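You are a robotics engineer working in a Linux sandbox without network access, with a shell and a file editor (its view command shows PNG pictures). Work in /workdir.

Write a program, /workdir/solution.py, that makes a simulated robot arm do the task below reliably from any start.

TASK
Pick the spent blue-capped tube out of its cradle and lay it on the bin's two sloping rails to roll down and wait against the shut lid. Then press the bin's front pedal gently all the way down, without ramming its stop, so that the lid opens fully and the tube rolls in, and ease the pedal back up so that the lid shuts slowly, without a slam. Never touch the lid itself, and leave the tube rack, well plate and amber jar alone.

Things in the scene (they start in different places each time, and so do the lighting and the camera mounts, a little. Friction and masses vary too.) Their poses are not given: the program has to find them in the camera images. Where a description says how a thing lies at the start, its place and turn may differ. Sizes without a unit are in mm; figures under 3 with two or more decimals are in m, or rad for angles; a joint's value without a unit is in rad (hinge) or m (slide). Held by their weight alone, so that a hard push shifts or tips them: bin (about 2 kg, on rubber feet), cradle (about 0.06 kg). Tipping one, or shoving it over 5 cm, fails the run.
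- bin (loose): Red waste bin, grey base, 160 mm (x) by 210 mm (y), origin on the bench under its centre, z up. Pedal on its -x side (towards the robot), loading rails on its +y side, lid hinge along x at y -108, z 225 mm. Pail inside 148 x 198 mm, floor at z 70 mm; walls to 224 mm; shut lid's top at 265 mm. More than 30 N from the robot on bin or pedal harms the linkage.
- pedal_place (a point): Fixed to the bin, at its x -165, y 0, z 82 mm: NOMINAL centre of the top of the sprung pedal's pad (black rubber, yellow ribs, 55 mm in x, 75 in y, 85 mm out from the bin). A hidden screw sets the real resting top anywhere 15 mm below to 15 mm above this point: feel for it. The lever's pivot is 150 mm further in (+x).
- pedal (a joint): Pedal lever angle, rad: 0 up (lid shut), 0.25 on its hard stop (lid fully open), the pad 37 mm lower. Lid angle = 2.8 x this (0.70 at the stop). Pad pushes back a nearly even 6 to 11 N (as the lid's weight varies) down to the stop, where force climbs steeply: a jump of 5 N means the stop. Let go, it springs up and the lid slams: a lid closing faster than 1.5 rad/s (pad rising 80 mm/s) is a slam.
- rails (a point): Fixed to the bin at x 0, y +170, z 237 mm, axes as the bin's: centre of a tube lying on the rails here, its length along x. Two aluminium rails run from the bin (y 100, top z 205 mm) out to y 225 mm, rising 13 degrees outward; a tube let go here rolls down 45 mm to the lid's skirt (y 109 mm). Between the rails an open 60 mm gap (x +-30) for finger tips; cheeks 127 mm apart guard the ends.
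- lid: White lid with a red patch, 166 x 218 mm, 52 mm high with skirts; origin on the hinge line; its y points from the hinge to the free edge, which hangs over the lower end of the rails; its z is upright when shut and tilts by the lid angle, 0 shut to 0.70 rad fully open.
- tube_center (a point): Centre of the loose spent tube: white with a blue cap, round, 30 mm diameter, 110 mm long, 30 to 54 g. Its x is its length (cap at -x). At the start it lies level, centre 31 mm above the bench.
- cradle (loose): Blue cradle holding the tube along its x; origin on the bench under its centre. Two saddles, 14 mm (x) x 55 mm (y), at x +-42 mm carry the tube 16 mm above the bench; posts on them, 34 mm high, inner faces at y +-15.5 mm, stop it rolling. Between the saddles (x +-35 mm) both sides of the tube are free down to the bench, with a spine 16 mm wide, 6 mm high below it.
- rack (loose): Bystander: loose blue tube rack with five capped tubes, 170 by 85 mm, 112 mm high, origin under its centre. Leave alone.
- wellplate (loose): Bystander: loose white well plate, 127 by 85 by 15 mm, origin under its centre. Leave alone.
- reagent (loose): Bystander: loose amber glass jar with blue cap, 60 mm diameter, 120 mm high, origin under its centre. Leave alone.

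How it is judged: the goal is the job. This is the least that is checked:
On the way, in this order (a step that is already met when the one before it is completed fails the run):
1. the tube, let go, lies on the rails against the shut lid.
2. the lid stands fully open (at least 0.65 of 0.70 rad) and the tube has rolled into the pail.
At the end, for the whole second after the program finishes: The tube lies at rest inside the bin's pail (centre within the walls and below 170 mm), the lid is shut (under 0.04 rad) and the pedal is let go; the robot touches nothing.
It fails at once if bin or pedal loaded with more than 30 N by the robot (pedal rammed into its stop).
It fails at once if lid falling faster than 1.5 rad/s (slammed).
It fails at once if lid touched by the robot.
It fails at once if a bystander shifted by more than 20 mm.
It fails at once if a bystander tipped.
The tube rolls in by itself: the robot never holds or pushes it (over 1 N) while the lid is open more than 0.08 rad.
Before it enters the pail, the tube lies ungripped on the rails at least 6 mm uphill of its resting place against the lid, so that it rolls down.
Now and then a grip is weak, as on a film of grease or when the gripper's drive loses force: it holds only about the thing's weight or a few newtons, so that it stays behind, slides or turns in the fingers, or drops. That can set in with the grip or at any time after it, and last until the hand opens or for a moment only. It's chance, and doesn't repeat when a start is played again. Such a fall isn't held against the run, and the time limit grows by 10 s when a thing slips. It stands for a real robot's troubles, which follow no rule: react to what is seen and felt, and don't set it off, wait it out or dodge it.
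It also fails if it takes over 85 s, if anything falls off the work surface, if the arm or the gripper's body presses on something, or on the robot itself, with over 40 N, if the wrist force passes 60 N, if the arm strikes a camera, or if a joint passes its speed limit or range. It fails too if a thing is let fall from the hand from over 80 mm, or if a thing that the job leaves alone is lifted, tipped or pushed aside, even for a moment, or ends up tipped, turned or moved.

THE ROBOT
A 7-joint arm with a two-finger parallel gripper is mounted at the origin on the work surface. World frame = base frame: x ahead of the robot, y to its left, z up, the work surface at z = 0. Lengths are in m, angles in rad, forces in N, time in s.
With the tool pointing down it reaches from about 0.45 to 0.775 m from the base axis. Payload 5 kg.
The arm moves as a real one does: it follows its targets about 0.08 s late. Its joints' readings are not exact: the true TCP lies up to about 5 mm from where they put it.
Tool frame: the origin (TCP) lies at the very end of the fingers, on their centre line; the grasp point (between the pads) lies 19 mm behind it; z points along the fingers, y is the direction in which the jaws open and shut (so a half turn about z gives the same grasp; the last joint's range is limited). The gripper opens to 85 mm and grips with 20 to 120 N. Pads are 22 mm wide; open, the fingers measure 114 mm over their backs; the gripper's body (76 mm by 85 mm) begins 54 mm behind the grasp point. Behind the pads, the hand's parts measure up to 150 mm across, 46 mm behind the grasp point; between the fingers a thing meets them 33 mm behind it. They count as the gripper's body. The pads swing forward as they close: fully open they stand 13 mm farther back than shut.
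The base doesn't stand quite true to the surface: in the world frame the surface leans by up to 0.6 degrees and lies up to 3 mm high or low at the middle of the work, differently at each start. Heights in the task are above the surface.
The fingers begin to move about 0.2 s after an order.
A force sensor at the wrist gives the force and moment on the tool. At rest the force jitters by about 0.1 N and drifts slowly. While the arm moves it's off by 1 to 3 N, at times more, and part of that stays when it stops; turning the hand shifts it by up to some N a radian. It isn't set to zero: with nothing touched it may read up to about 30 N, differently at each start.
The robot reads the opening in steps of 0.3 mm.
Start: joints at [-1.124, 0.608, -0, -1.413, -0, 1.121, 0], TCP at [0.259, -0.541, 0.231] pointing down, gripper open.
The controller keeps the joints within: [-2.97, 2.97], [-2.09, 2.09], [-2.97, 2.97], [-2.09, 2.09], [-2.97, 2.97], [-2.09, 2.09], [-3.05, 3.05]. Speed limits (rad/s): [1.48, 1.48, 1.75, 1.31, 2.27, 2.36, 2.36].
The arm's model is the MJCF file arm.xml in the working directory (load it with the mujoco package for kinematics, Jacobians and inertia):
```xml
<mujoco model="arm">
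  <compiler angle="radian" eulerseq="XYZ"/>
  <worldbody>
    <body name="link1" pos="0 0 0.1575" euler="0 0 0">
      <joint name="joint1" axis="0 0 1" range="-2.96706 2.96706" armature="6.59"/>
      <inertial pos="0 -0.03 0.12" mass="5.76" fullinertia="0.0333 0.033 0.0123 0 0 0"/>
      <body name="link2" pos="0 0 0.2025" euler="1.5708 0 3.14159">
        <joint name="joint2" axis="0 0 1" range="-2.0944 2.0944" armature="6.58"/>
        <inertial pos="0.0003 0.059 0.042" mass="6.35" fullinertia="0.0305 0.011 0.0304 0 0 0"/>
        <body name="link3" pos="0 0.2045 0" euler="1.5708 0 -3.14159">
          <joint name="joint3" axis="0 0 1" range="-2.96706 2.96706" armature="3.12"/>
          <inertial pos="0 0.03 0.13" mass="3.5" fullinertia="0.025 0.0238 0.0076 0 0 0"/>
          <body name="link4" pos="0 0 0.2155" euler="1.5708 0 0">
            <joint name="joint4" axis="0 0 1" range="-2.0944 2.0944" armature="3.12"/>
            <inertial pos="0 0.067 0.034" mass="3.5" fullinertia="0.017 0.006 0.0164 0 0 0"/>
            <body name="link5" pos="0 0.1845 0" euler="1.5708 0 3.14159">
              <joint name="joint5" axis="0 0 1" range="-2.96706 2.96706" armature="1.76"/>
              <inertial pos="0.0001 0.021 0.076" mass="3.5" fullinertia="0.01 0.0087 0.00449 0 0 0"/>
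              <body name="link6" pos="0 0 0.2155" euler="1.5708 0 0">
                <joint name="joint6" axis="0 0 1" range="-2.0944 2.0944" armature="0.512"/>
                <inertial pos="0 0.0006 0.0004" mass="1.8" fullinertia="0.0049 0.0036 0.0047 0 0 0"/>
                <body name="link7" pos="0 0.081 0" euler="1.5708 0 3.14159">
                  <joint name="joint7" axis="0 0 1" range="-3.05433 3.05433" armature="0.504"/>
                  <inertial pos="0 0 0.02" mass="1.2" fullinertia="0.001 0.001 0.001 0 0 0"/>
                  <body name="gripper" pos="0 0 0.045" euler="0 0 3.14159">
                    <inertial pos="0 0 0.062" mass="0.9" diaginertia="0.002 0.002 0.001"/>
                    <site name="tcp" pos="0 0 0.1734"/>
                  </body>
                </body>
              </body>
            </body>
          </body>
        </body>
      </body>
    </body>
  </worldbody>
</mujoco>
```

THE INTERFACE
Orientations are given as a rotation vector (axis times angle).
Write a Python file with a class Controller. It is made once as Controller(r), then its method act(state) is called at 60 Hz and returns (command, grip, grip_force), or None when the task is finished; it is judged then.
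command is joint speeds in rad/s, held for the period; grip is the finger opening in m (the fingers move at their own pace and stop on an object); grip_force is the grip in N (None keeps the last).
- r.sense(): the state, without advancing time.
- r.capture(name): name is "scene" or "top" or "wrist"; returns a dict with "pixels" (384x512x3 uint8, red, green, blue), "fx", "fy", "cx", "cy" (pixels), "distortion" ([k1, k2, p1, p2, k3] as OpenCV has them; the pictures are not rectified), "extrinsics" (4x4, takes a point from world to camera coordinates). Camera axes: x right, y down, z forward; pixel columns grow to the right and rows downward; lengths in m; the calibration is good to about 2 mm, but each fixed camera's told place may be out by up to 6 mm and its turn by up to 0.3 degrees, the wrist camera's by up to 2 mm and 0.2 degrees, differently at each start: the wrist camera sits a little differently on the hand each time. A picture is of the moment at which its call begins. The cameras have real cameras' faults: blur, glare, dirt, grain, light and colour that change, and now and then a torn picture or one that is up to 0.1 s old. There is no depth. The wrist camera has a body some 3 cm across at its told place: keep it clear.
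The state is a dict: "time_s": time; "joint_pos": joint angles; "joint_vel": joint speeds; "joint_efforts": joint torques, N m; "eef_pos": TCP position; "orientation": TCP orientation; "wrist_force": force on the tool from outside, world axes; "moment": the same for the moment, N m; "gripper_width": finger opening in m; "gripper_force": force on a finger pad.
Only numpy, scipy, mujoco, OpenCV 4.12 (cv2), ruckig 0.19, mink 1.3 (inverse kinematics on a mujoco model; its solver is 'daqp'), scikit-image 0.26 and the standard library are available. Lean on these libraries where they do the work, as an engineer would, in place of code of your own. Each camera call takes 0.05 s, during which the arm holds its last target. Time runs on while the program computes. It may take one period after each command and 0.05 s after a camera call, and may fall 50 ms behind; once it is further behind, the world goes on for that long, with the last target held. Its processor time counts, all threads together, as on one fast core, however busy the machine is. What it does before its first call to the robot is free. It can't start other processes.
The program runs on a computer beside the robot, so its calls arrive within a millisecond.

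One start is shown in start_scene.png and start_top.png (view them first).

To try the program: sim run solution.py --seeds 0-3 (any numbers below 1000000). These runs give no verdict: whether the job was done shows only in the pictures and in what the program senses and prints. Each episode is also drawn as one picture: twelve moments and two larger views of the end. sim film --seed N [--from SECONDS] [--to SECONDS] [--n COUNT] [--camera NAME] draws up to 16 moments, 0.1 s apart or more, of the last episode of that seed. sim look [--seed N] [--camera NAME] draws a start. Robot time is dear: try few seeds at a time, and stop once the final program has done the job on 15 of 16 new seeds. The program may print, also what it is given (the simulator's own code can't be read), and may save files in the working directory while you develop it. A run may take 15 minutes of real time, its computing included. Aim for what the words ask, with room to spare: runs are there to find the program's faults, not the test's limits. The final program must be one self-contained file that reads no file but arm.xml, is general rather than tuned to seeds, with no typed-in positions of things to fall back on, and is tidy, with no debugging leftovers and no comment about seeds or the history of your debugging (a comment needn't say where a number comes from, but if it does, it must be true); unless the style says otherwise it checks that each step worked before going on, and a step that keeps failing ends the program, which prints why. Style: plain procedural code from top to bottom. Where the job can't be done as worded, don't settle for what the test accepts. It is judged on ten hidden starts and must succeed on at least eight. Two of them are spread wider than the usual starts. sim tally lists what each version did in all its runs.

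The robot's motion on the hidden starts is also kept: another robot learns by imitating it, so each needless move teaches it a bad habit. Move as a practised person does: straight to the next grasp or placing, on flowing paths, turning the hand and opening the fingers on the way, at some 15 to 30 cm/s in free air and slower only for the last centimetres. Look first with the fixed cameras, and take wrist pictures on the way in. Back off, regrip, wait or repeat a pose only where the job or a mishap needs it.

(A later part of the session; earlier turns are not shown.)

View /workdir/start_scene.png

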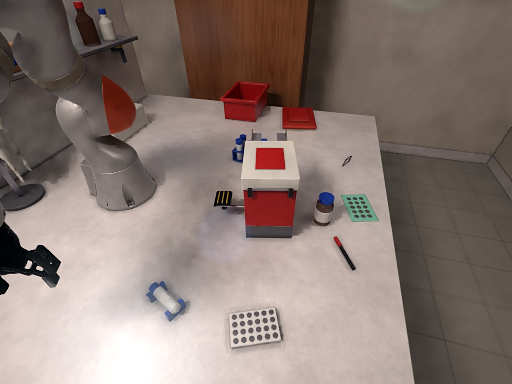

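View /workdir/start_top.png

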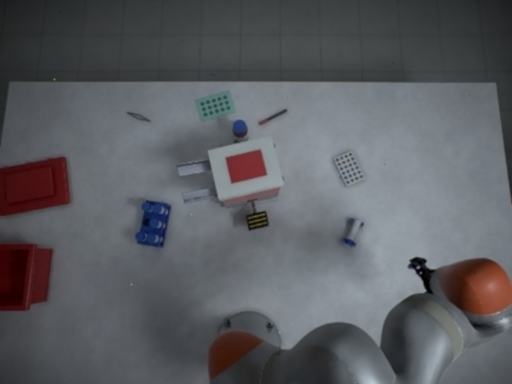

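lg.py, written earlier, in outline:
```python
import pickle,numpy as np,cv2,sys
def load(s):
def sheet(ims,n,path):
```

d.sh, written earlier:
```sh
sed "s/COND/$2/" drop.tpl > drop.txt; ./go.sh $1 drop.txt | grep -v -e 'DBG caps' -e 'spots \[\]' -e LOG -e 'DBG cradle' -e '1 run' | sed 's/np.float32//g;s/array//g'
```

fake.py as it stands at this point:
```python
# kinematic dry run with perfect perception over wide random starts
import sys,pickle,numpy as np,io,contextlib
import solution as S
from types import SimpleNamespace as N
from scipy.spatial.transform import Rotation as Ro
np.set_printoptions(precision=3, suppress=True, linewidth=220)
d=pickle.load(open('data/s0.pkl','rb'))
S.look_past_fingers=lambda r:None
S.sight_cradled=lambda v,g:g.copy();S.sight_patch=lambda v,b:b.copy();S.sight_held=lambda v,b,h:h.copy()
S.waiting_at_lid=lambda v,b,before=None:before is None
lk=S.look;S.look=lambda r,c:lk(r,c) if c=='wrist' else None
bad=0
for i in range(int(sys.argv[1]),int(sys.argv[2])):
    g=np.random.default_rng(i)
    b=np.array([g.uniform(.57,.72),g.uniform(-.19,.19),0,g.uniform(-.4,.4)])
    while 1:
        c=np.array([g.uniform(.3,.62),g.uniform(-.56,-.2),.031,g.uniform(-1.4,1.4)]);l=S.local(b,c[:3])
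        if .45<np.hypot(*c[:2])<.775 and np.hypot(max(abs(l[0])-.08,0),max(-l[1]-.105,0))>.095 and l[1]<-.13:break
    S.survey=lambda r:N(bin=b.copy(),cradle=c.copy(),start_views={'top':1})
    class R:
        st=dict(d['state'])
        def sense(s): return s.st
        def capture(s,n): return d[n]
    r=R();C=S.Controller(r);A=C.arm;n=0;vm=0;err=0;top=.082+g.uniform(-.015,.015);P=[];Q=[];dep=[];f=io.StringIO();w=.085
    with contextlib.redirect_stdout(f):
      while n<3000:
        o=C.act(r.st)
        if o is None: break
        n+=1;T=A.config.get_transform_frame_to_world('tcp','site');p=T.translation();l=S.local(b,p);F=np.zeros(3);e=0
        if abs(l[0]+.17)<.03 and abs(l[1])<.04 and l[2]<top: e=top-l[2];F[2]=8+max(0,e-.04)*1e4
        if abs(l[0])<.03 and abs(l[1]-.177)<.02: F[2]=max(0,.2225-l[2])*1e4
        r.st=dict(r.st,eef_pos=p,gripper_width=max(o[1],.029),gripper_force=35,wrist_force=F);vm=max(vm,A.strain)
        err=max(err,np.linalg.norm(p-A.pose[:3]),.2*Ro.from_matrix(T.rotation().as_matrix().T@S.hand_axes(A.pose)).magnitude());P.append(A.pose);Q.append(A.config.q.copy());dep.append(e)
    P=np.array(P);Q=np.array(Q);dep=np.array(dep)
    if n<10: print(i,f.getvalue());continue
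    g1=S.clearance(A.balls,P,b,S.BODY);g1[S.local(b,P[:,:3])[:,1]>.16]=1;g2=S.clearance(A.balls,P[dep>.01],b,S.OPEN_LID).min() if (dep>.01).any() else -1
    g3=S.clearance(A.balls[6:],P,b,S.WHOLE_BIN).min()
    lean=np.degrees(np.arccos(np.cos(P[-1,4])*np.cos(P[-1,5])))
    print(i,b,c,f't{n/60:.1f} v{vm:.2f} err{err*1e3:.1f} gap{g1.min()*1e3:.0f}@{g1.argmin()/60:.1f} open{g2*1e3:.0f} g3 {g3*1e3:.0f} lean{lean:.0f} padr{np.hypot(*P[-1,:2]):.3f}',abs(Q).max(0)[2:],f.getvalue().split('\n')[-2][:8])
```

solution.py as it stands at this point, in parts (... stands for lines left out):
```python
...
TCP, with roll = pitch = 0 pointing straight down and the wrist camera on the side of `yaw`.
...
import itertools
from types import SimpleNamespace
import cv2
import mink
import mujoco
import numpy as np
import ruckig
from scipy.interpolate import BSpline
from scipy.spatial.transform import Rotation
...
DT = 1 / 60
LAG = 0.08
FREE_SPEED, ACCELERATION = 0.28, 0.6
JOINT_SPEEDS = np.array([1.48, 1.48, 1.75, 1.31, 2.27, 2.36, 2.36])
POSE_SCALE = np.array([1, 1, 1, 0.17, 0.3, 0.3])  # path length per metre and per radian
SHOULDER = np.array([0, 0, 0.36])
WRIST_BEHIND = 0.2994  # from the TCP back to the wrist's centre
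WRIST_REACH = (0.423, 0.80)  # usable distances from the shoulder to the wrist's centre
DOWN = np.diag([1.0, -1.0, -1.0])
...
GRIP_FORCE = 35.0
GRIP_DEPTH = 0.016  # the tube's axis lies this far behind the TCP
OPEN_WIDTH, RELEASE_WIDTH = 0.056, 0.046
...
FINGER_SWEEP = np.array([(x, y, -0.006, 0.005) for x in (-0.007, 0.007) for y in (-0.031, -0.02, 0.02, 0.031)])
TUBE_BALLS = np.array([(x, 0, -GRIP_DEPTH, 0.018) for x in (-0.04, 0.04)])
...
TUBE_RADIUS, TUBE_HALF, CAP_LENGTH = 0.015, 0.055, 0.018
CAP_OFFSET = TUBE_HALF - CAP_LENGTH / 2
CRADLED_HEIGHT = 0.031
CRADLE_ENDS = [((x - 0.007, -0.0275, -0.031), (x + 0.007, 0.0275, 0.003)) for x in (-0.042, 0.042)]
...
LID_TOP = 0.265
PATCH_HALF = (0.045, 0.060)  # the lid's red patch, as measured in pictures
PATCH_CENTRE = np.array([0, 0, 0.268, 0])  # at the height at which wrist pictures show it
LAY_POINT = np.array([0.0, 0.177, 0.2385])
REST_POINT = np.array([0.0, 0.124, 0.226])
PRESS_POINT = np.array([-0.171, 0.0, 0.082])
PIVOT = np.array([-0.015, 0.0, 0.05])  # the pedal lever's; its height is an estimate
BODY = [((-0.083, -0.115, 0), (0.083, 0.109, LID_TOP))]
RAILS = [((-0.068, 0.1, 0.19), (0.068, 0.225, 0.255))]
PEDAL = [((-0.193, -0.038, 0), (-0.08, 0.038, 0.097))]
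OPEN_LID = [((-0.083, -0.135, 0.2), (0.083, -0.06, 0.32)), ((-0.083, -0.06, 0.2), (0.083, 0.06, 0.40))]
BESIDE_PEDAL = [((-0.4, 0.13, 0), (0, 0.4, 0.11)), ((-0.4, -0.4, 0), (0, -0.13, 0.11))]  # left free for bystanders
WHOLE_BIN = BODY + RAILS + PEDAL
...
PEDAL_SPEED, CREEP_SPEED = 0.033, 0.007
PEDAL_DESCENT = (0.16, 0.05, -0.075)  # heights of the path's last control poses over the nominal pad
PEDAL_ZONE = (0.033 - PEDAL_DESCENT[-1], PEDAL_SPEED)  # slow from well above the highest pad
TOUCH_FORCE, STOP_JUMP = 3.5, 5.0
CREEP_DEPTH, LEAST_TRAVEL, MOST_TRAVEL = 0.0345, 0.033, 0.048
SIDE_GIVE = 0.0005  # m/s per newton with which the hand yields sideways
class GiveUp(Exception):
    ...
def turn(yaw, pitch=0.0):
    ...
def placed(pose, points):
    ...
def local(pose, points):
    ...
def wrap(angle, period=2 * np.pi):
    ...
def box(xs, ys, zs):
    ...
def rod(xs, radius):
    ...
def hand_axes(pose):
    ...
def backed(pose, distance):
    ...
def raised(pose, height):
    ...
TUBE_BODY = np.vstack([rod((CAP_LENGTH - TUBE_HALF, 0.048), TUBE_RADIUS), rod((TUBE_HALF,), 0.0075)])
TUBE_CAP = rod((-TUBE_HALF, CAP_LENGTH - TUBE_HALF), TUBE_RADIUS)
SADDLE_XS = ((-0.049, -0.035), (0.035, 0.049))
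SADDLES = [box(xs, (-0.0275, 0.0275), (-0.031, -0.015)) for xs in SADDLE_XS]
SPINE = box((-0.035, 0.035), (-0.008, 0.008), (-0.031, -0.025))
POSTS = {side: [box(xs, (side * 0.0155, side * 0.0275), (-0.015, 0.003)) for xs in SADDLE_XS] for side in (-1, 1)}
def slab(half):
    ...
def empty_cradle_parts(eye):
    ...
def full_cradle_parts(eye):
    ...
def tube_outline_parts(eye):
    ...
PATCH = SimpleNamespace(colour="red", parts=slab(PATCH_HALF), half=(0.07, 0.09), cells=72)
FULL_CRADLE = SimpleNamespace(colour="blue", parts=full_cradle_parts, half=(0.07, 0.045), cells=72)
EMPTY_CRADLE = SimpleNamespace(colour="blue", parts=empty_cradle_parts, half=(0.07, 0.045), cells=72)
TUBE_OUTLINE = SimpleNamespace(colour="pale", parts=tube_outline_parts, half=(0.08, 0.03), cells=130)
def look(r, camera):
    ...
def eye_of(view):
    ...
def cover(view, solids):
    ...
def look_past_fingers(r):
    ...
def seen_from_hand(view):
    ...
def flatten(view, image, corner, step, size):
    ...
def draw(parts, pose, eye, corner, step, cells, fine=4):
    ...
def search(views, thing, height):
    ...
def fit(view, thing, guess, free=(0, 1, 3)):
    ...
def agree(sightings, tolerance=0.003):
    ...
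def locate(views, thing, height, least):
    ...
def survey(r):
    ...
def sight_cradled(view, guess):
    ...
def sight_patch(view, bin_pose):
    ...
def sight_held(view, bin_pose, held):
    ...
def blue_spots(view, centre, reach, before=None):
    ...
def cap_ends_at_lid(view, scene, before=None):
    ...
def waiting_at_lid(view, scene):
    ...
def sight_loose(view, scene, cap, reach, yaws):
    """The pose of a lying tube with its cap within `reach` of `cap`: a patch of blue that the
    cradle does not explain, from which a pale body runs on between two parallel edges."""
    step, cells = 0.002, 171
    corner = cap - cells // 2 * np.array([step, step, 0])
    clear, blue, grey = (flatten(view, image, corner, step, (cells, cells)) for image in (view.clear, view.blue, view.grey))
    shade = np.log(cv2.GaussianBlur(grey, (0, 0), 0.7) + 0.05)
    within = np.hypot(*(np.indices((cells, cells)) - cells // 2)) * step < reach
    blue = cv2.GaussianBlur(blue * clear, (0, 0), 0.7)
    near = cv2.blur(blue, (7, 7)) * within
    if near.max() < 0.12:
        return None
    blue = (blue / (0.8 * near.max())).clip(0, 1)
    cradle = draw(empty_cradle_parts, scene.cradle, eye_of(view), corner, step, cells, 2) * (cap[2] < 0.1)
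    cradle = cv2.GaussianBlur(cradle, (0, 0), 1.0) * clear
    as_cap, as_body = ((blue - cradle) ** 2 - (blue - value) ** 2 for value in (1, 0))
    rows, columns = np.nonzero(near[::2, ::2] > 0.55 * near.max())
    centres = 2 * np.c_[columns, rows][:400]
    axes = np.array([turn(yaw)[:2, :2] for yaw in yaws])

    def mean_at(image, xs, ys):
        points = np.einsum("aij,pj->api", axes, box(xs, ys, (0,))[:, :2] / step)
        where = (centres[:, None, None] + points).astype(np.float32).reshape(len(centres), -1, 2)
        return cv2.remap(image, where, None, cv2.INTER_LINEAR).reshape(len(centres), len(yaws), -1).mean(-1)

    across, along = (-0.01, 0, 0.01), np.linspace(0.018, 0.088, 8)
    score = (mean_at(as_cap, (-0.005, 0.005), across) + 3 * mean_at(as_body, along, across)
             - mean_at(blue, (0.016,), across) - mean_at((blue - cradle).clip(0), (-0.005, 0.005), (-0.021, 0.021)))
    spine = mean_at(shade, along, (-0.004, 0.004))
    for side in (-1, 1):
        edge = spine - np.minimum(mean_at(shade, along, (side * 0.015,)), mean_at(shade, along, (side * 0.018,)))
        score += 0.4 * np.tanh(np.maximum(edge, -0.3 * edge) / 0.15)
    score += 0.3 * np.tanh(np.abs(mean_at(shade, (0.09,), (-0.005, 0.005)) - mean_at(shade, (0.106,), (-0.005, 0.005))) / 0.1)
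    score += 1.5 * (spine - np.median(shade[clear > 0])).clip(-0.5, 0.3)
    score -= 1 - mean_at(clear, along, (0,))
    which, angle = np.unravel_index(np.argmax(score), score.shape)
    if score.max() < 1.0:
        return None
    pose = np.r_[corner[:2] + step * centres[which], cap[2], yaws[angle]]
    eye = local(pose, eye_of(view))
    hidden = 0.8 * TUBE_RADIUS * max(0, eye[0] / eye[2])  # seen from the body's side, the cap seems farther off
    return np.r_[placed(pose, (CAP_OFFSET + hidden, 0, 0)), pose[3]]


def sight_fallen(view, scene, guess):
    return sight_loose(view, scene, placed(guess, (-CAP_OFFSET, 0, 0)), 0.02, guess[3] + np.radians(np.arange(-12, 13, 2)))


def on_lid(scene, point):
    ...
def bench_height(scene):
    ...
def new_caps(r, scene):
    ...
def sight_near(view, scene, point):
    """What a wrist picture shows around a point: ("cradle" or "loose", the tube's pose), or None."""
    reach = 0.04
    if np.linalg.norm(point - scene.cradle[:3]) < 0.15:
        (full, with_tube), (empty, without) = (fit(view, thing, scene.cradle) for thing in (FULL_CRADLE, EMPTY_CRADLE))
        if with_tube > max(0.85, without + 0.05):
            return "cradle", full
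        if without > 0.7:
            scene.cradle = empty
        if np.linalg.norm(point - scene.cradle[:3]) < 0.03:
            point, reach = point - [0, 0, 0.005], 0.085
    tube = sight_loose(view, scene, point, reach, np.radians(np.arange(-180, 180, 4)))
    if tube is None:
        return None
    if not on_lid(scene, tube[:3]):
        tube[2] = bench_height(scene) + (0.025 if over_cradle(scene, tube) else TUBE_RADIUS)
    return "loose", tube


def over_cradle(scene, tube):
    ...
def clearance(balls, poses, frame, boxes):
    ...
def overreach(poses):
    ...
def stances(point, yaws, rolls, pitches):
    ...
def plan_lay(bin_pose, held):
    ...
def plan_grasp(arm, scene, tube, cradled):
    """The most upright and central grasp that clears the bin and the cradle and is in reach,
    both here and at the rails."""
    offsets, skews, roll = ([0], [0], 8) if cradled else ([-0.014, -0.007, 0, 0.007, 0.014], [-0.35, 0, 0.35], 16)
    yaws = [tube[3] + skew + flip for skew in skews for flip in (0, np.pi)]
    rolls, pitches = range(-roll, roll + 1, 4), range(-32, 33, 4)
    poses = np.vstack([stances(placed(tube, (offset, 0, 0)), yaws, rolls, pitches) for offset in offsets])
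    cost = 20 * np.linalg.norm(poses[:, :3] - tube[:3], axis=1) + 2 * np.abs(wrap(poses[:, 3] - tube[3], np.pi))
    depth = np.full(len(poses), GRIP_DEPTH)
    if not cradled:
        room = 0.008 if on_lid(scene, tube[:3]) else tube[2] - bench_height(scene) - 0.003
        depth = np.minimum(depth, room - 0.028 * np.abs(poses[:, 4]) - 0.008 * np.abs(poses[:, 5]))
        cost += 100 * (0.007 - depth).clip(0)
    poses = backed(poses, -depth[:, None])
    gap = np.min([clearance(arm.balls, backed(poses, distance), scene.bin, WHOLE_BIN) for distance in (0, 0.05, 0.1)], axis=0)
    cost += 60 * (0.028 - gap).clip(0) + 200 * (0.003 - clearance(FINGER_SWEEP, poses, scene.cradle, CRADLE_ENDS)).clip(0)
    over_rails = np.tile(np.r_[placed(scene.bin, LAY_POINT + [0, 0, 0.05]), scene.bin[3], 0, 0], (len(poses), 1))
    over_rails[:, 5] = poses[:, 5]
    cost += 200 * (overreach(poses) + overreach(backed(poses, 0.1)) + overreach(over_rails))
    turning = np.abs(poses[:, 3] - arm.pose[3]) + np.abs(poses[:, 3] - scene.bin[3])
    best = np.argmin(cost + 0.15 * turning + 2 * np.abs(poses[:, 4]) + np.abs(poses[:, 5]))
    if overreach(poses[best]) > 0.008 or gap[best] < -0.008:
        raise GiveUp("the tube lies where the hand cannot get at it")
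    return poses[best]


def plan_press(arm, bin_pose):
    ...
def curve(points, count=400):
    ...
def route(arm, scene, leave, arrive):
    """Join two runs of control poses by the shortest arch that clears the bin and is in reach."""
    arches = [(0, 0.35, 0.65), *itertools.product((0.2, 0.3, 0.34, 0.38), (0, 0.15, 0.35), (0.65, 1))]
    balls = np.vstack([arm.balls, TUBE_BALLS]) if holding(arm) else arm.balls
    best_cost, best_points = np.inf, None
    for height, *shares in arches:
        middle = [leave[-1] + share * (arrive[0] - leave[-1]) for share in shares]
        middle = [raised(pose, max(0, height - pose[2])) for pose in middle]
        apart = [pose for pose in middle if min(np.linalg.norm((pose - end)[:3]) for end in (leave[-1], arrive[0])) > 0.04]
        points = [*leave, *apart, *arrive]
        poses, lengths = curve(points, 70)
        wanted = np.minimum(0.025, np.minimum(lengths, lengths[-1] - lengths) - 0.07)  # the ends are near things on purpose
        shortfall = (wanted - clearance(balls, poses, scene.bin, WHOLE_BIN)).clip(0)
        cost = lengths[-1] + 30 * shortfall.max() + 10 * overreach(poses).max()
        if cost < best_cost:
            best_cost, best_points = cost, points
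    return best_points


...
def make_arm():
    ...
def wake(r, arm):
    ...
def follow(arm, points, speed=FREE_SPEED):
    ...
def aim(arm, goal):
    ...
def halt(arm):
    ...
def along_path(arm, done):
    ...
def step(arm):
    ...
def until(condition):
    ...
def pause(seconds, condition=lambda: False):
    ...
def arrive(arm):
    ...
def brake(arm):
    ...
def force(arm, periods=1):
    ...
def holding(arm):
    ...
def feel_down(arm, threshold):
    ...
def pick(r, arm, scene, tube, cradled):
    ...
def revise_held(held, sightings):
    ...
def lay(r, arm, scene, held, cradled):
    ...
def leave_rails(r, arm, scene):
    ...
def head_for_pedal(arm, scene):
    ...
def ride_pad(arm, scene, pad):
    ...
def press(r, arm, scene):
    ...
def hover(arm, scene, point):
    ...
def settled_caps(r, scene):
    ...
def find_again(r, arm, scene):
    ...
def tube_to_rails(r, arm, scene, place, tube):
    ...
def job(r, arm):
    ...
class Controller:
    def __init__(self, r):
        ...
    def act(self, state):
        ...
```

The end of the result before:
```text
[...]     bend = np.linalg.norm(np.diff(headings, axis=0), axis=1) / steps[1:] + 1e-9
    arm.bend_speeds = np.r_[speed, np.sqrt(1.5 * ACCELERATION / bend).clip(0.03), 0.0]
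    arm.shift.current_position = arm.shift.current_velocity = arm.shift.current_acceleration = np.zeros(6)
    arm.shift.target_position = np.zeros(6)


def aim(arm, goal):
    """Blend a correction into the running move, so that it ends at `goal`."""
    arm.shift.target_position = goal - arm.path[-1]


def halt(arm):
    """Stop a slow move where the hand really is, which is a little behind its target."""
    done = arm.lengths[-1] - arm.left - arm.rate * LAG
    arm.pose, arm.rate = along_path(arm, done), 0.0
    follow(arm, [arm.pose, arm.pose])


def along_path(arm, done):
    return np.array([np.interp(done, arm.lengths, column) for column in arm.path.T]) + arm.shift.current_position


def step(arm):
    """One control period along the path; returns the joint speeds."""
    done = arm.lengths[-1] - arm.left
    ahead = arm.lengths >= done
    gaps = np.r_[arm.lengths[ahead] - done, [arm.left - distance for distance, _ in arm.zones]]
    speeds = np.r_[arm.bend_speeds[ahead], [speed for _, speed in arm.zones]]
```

```bash
cd /workdir; python - <<'E'
exec(open('ed.py').read())
rep("([0], [0], 8) if cradled","([0], [0], 12) if cradled")
rep("""    gap = np.min([clearance(arm.balls, backed(poses, distance), scene.bin, WHOLE_BIN) for distance in (0, 0.05, 0.1)], axis=0)
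    cost += 60 * (0.028 - gap).clip(0) + 200 * (0.003 - clearance(FINGER_SWEEP, poses, scene.cradle, CRADLE_ENDS)).clip(0)
""","""    gap = np.min([clearance(arm.balls, backed(poses, back), scene.bin, WHOLE_BIN) for back in (0, 0.05, 0.1)], axis=0)
    cost += 60 * (0.028 - gap).clip(0)
    cost += 200 * (0.003 - clearance(FINGER_SWEEP, poses, scene.cradle, CRADLE_ENDS)).clip(0)
""")
rep("""    score += 0.3 * np.tanh(np.abs(mean_at(shade, (0.09,), (-0.005, 0.005)) - mean_at(shade, (0.106,), (-0.005, 0.005))) / 0.1)
    score += 1.5 * (spine - np.median(shade[clear > 0])).clip(-0.5, 0.3)
    score -= 1 - mean_at(clear, along, (0,))
""","""    end_edge = mean_at(shade, (0.09,), (-0.005, 0.005)) - mean_at(shade, (0.106,), (-0.005, 0.005))
    score += 0.3 * np.tanh(np.abs(end_edge) / 0.1)
    score += 1.5 * (spine - np.median(shade[clear > 0])).clip(-0.5, 0.3)  # the body is pale
    score -= 1 - mean_at(clear, along, (0,))  # and must be in view
""")
rep("""    def mean_at(image, xs, ys):
""",'''    def mean_at(image, xs, ys):
        """For every cap centre and yaw, the image's mean over points given from the cap along and across the tube."""
''')
rep("""        wanted = np.minimum(0.025, np.minimum(lengths, lengths[-1] - lengths) - 0.07)  # the ends are near things on purpose
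""","""        from_ends = np.minimum(lengths, lengths[-1] - lengths)
        wanted = np.minimum(0.025, from_ends - 0.07)  # the ends are near things on purpose
""")
rep("""    return sight_loose(view, scene, placed(guess, (-CAP_OFFSET, 0, 0)), 0.02, guess[3] + np.radians(np.arange(-12, 13, 2)))
""","""    yaws = guess[3] + np.radians(np.arange(-12, 13, 2))
    return sight_loose(view, scene, placed(guess, (-CAP_OFFSET, 0, 0)), 0.02, yaws)
""")
save()
E
sed -i 's/^S.waiting_at_lid=.*/S.waiting_at_lid=lambda v,sc:True;S.cap_ends_at_lid=lambda *a:[]/; s/start_views={/cap_end=-1,start_views={/' fake.py
OMP_NUM_THREADS=1 python fake.py 100 140 | sed 's/.*\] t/t/' | awk '{print $1,$2,$3,$4,$5,$(NF-1)}' | paste - - 
sh d.sh 26 "p[2]>0.025"; sh d.sh 27 "p[2]>0.05"; sh d.sh 28 "p[2]>0.12"
```

```text
t15.3 v0.73 err0.0 gap25@10.0 open26 Done:	t14.7 v0.70 err0.0 gap25@9.9 open27 Done:
t14.2 v0.59 err0.0 gap30@9.4 open28 Done:	t14.7 v0.70 err0.0 gap37@5.5 open31 Done:
t15.3 v0.72 err0.0 gap25@10.4 open27 Done:	t14.8 v0.71 err0.0 gap25@10.1 open27 Done:
t14.7 v0.72 err0.0 gap25@12.5 open26 Done:	t14.7 v0.71 err0.0 gap25@9.6 open27 Done:
t14.9 v0.73 err0.0 gap25@9.8 open27 Done:	t15.1 v0.71 err0.0 gap25@9.8 open26 Done:
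t15.7 v0.71 err0.0 gap25@13.5 open26 Done:	t14.9 v0.59 err0.0 gap30@12.7 open25 Done:
t15.4 v0.73 err5.2 gap24@4.5 open34 Done:	t14.5 v0.70 err0.0 gap29@14.1 open30 Done:
t14.5 v0.71 err0.0 gap25@9.4 open27 Done:	t14.8 v0.71 err0.0 gap25@9.6 open27 Done:
t15.6 v0.63 err0.0 gap30@10.2 open27 Done:	t14.0 v0.71 err0.0 gap25@9.2 open27 Done:
t15.0 v0.72 err0.0 gap25@10.1 open27 Done:	t15.0 v0.71 err0.0 gap25@10.4 open27 Done:
t14.3 v0.71 err0.0 gap25@9.3 open27 Done:	t14.7 v0.70 err0.0 gap25@14.2 open27 Done:
t14.2 v0.71 err0.0 gap25@9.4 open27 Done:	t14.6 v0.71 err0.0 gap25@14.1 open27 Done:
t15.7 v0.70 err0.0 gap25@10.4 open26 Done:	t15.2 v0.71 err0.0 gap25@10.4 open27 Done:
t15.4 v0.71 err0.0 gap25@10.1 open26 Done:	t14.3 v0.72 err0.0 gap20@9.7 open23 Done:
t14.6 v0.70 err0.0 gap25@9.9 open27 Done:	t15.2 v0.63 err0.0 gap25@14.8 open26 Done:
t14.6 v0.69 err0.0 gap24@12.3 open26 Done:	t14.7 v0.70 err0.0 gap25@10.0 open27 Done:
t15.1 v0.70 err0.0 gap29@10.5 open30 Done:	t14.4 v0.73 err0.0 gap25@9.6 open27 Done:
t15.1 v0.71 err0.0 gap25@10.2 open27 Done:	t14.8 v0.67 err0.0 gap25@14.4 open27 Done:
t14.3 v0.70 err0.0 gap33@13.8 open35 Done:	t14.4 v0.71 err0.0 gap25@9.4 open27 Done:
t14.9 v0.71 err0.0 gap25@10.0 open27 Done:	t15.0 v0.70 err0.0 gap25@10.2 open27 Done:
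seed 26: ran (21.2 s, 0.1 s of it while the program computed)
  peaks (forces smoothed over 0.04 s; joint_speed as a share of its limit): {'wrist_N': 13.09, 'joint_speed': 0.7}
  printed:
    FORCED DROP 3.25 [ 0.4368 -0.4749  0.0257]
    The tube slipped out of the fingers.
    Done: the tube is in the bin and the lid is shut.
seed 26 drawn, picture: /workdir/pics/film_43_26.png
seed 27: ran (27.2 s, 0.18 s of it while the program computed)
  peaks (forces smoothed over 0.04 s; joint_speed as a share of its limit): {'wrist_N': 43.04, 'joint_speed': 0.68}
  printed:
    FORCED DROP 3.4833 [ 0.4422 -0.3145  0.0527]
    The tube slipped out of the fingers.
    Done: the tube is in the bin and the lid is shut.
seed 27 drawn, picture: /workdir/pics/film_44_27.png
seed 28: ran (28.12 s, 0.21 s of it while the program computed)
  peaks (forces smoothed over 0.04 s; joint_speed as a share of its limit): {'wrist_N': 15.09, 'joint_speed': 0.6}
  printed:
    FORCED DROP 4.2833 [ 0.5485 -0.2495  0.1223]
    The tube slipped out of the fingers.
    Done: the tube is in the bin and the lid is shut.
seed 28 drawn, picture: /workdir/pics/film_45_28.png
```

```bash
cd /workdir; python lg.py 27; python - <<'E'
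from lg import *
c,T=load(27);f0=T[0][0]['wrist_force']
for x in T:
    s=x[0];f=s['wrist_force']-f0
    if np.linalg.norm(f)>16: print(round(s['time_s'],2),s['eef_pos'].round(4),f.round(1),s['gripper_width'],round(s['gripper_force'],1))
E
```

View /workdir/pics/plot.png

View /workdir/pics/caps.png

```text
10.4 [ 0.4435 -0.2973  0.0017] [ 3.6  8.9 13.9] 0.035235 8.0
10.42 [ 0.4438 -0.297   0.0018] [12.4 27.3 29.4] 0.032886 14.3
10.43 [ 0.4442 -0.2965  0.002 ] [14.3 31.1 34.6] 0.030537 17.1
10.45 [ 0.4446 -0.296   0.0021] [15.6 34.6 38.1] 0.028188 18.9
10.47 [ 0.445  -0.2956  0.0022] [13.9 31.1 34.4] 0.026361 24.6
10.48 [ 0.4451 -0.2955  0.0023] [10.5 25.8 28.3] 0.026361 23.5
10.5 [ 0.4451 -0.2955  0.0023] [11.7 27.  28.3] 0.026361 23.0
10.52 [ 0.4451 -0.2956  0.0023] [11.9 27.1 28.5] 0.026361 23.4
10.53 [ 0.4451 -0.2956  0.0023] [12.1 27.2 28.4] 0.026361 23.3
10.55 [ 0.4451 -0.2956  0.0023] [12.2 27.  27.8] 0.026361 23.0
10.57 [ 0.445  -0.2955  0.0023] [11.6 24.7 22.5] 0.026361 20.9
10.58 [ 0.445  -0.2957  0.0024] [ 6.8 11.2 11.3] 0.026361 18.5
```

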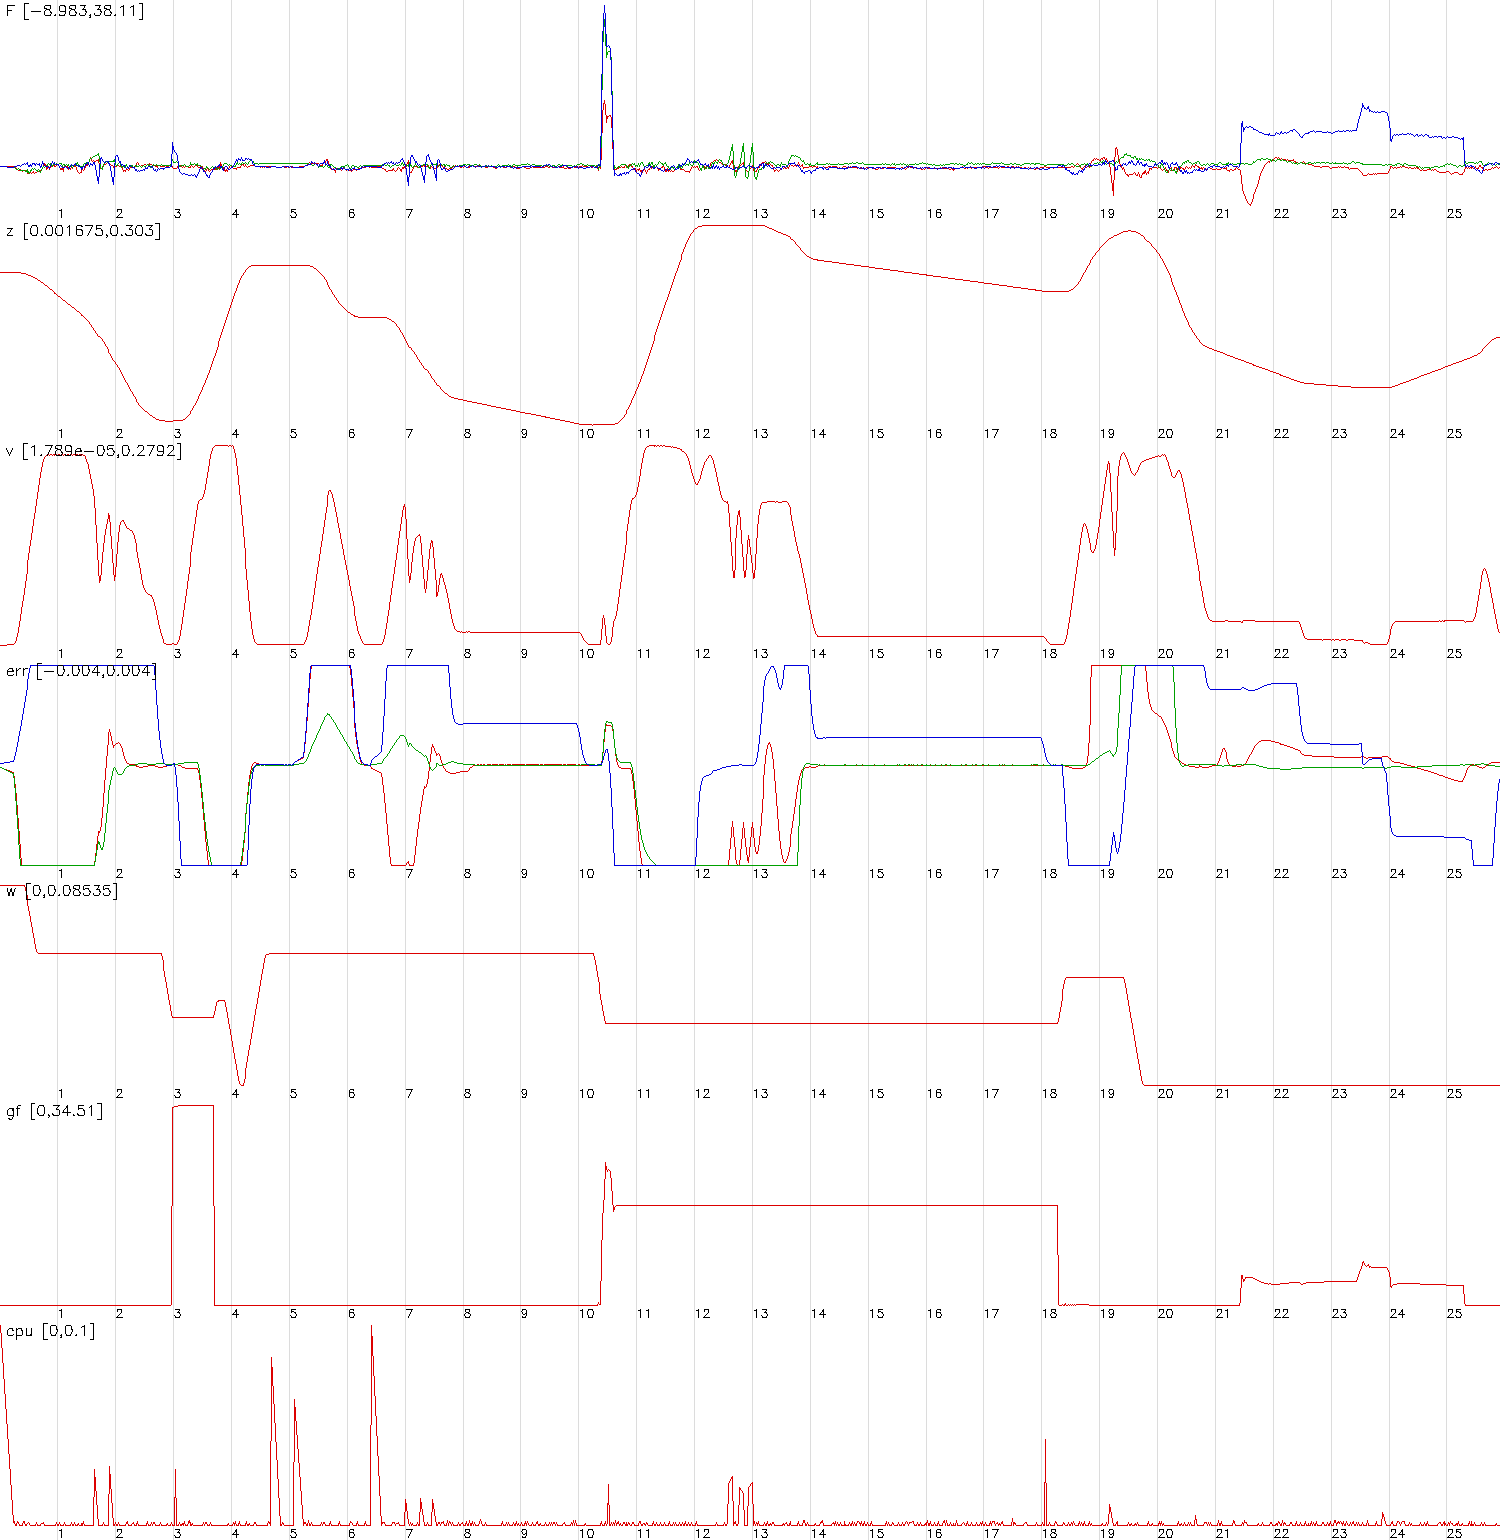

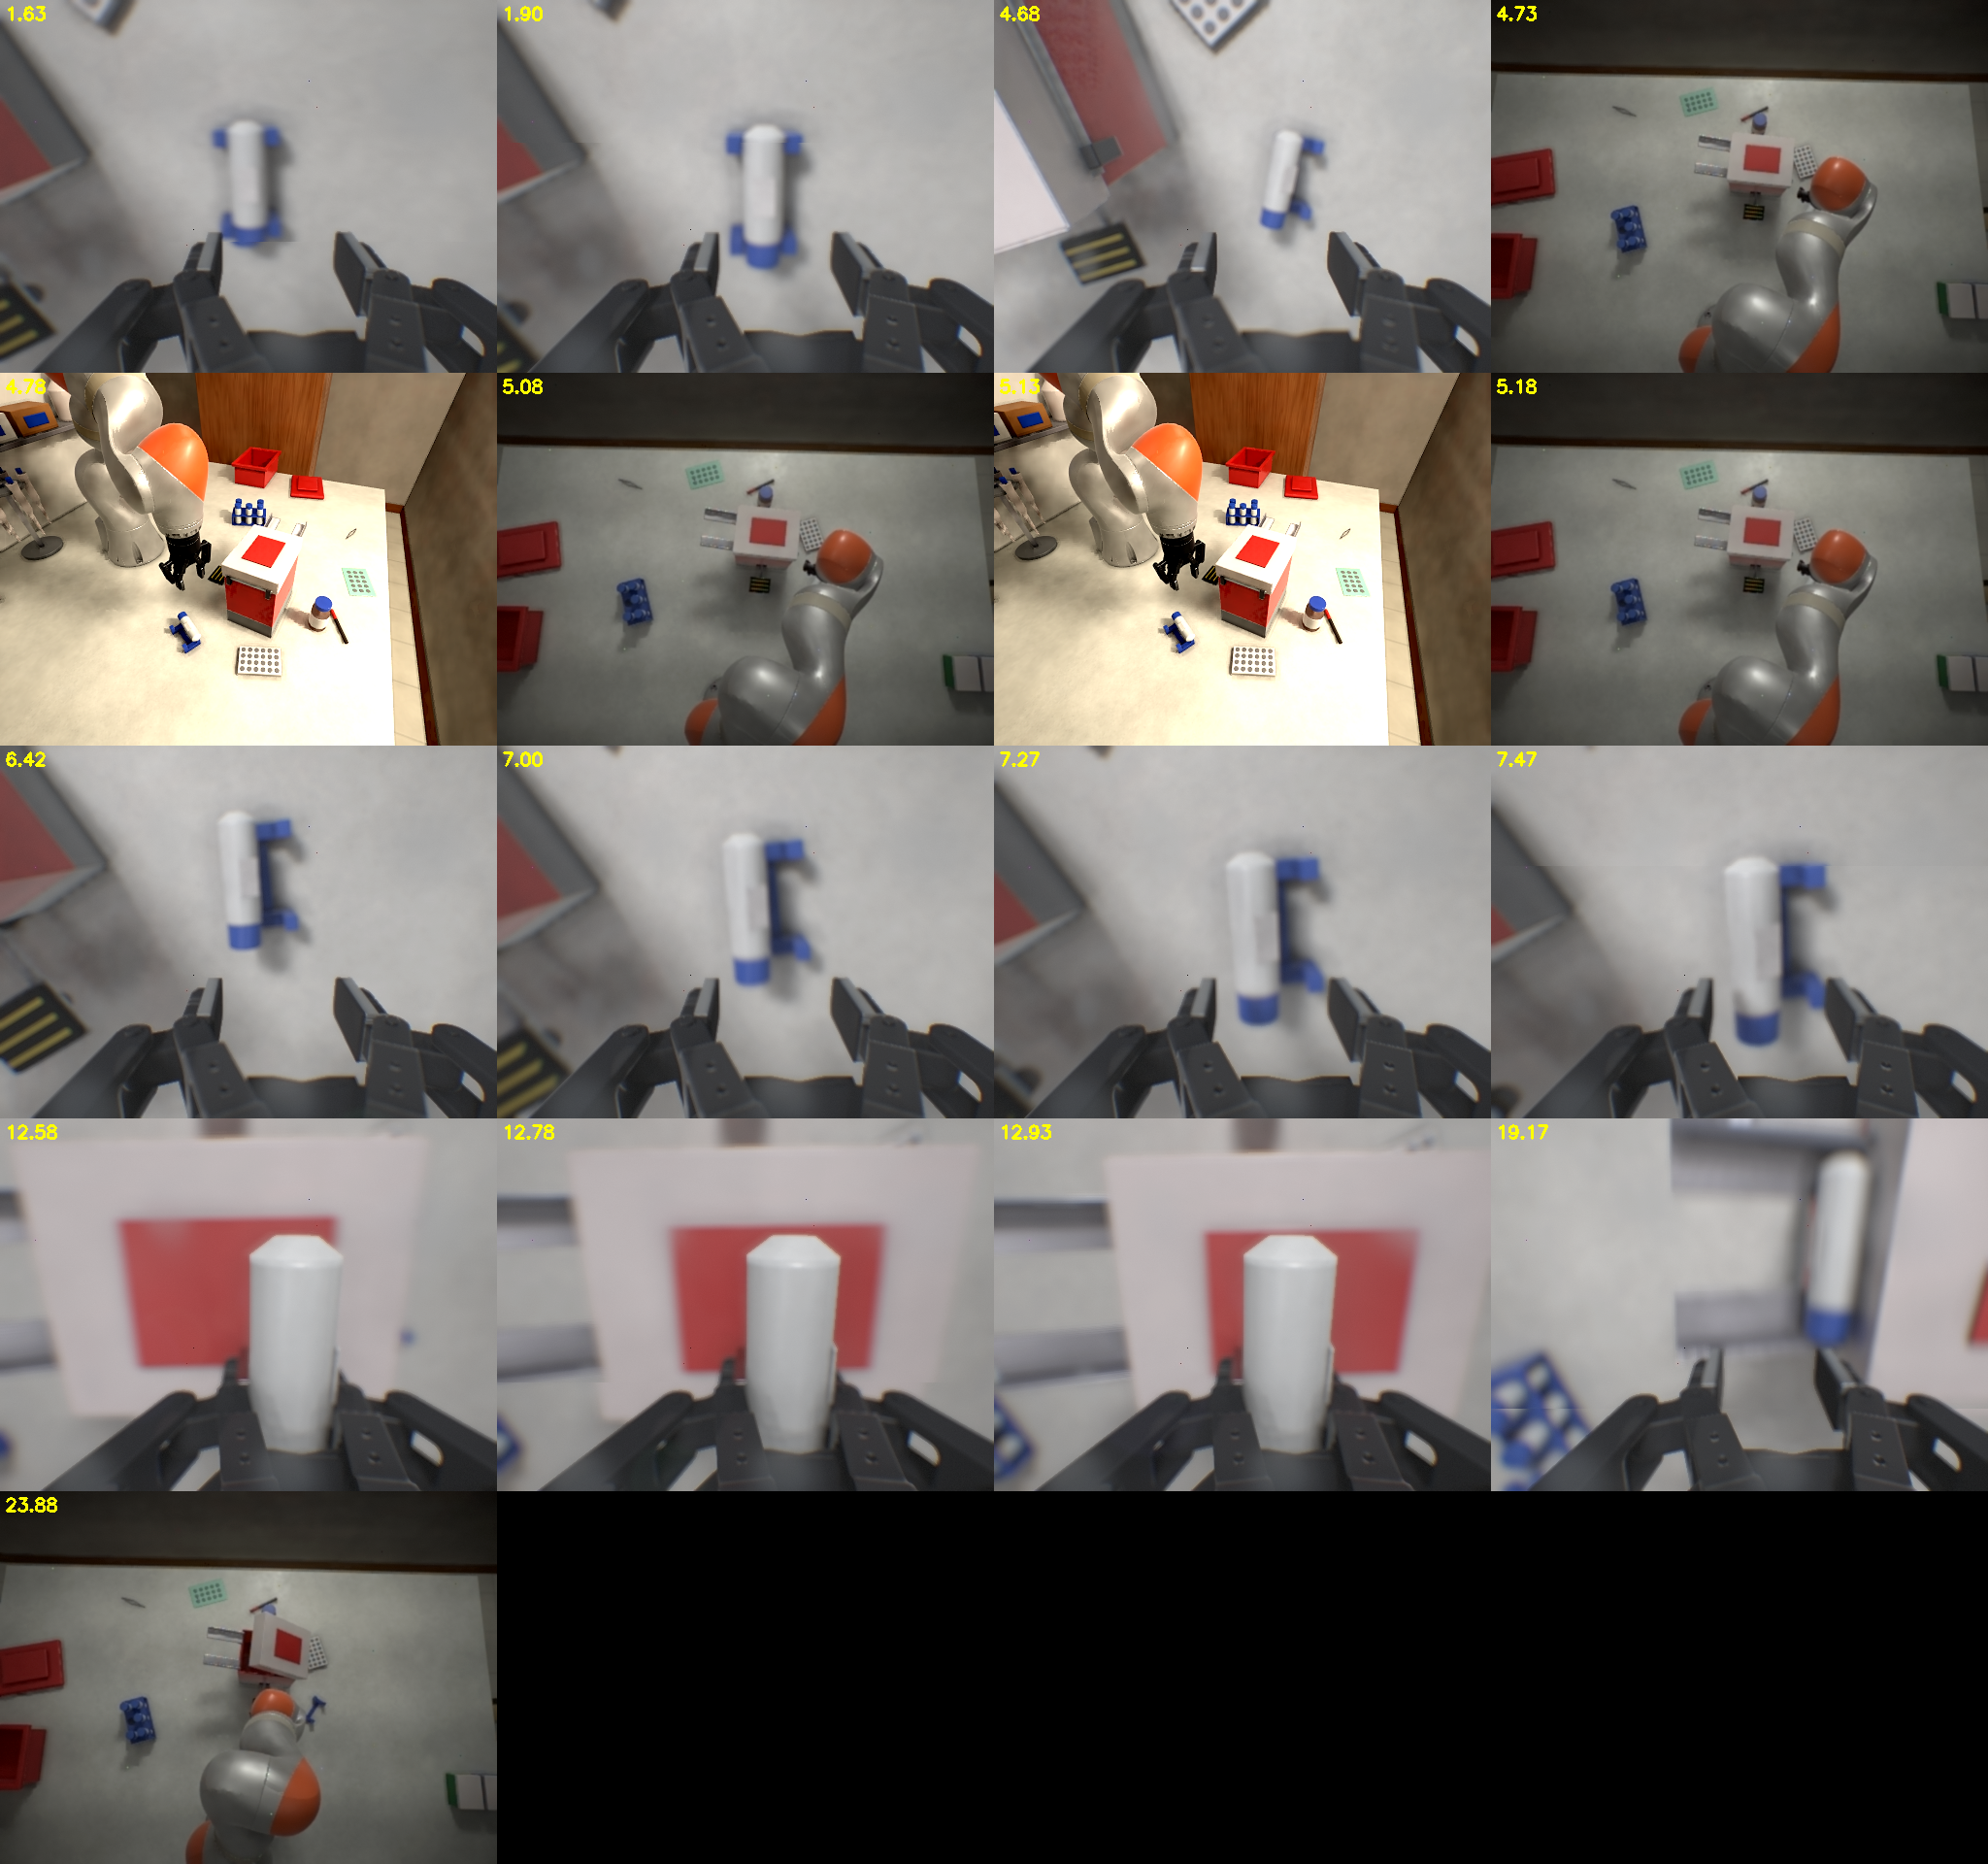

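```bash
cd /workdir; sed -i 's/(0.025 if over_cradle(scene, tube)/(0.028 if over_cradle(scene, tube)/' solution.py; grep -c "0.028 if over" solution.py; sh d.sh 27 "p[2]>0.05"; sim run solution.py --seeds 1000-1007 --film
```

```text
1
seed 27: ran (19.77 s, 0.07 s of it while the program computed)
  peaks (forces smoothed over 0.04 s; joint_speed as a share of its limit): {'wrist_N': 13.39, 'joint_speed': 0.7}
  printed:
    FORCED DROP 3.4583 [ 0.4422 -0.3149  0.0503]
    The tube slipped out of the fingers.
    Done: the tube is in the bin and the lid is shut.
seed 27 drawn, picture: /workdir/pics/film_46_27.png
seed 1000: ran (17.86 s, 0.07 s of it while the program computed)
  peaks (forces smoothed over 0.04 s; joint_speed as a share of its limit): {'wrist_N': 13.39, 'joint_speed': 0.7}
  printed:
    Done: the tube is in the bin and the lid is shut.
seed 1001: ran (17.0 s, 0.08 s of it while the program computed)
  peaks (forces smoothed over 0.04 s; joint_speed as a share of its limit): {'wrist_N': 14.33, 'joint_speed': 0.61}
  printed:
    Done: the tube is in the bin and the lid is shut.
seed 1002: ran (17.67 s, 0.11 s of it while the program computed)
  peaks (forces smoothed over 0.04 s; joint_speed as a share of its limit): {'wrist_N': 14.24, 'joint_speed': 0.7}
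  printed:
    Done: the tube is in the bin and the lid is shut.
seed 1003: ran (17.75 s, 0.1 s of it while the program computed)
  peaks (forces smoothed over 0.04 s; joint_speed as a share of its limit): {'wrist_N': 14.13, 'joint_speed': 0.7}
  printed:
    Done: the tube is in the bin and the lid is shut.
seed 1004: ran (17.86 s, 0.09 s of it while the program computed)
  peaks (forces smoothed over 0.04 s; joint_speed as a share of its limit): {'wrist_N': 14.13, 'joint_speed': 0.7}
  printed:
    Done: the tube is in the bin and the lid is shut.
seed 1005: ran (17.2 s, 0.08 s of it while the program computed)
  peaks (forces smoothed over 0.04 s; joint_speed as a share of its limit): {'wrist_N': 14.42, 'joint_speed': 0.7}
  printed:
    Done: the tube is in the bin and the lid is shut.
seed 1006: ran (16.85 s, 0.08 s of it while the program computed)
  peaks (forces smoothed over 0.04 s; joint_speed as a share of its limit): {'wrist_N': 12.66, 'joint_speed': 0.71}
  printed:
    Done: the tube is in the bin and the lid is shut.
seed 1007: ran (17.67 s, 0.08 s of it while the program computed)
  peaks (forces smoothed over 0.04 s; joint_speed as a share of its limit): {'wrist_N': 14.57, 'joint_speed': 0.6}
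  printed:
    Done: the tube is in the bin and the lid is shut.
seed 1000 drawn, picture: /workdir/pics/film_54_1000.png
seed 1001 drawn, picture: /workdir/pics/film_54_1001.png
seed 1002 drawn, picture: /workdir/pics/film_54_1002.png
seed 1003 drawn, picture: /workdir/pics/film_54_1003.png
seed 1004 drawn, picture: /workdir/pics/film_54_1004.png
seed 1005 drawn, picture: /workdir/pics/film_54_1005.png
seed 1006 drawn, picture: /workdir/pics/film_54_1006.png
seed 1007 drawn, picture: /workdir/pics/film_54_1007.png
8 run
```

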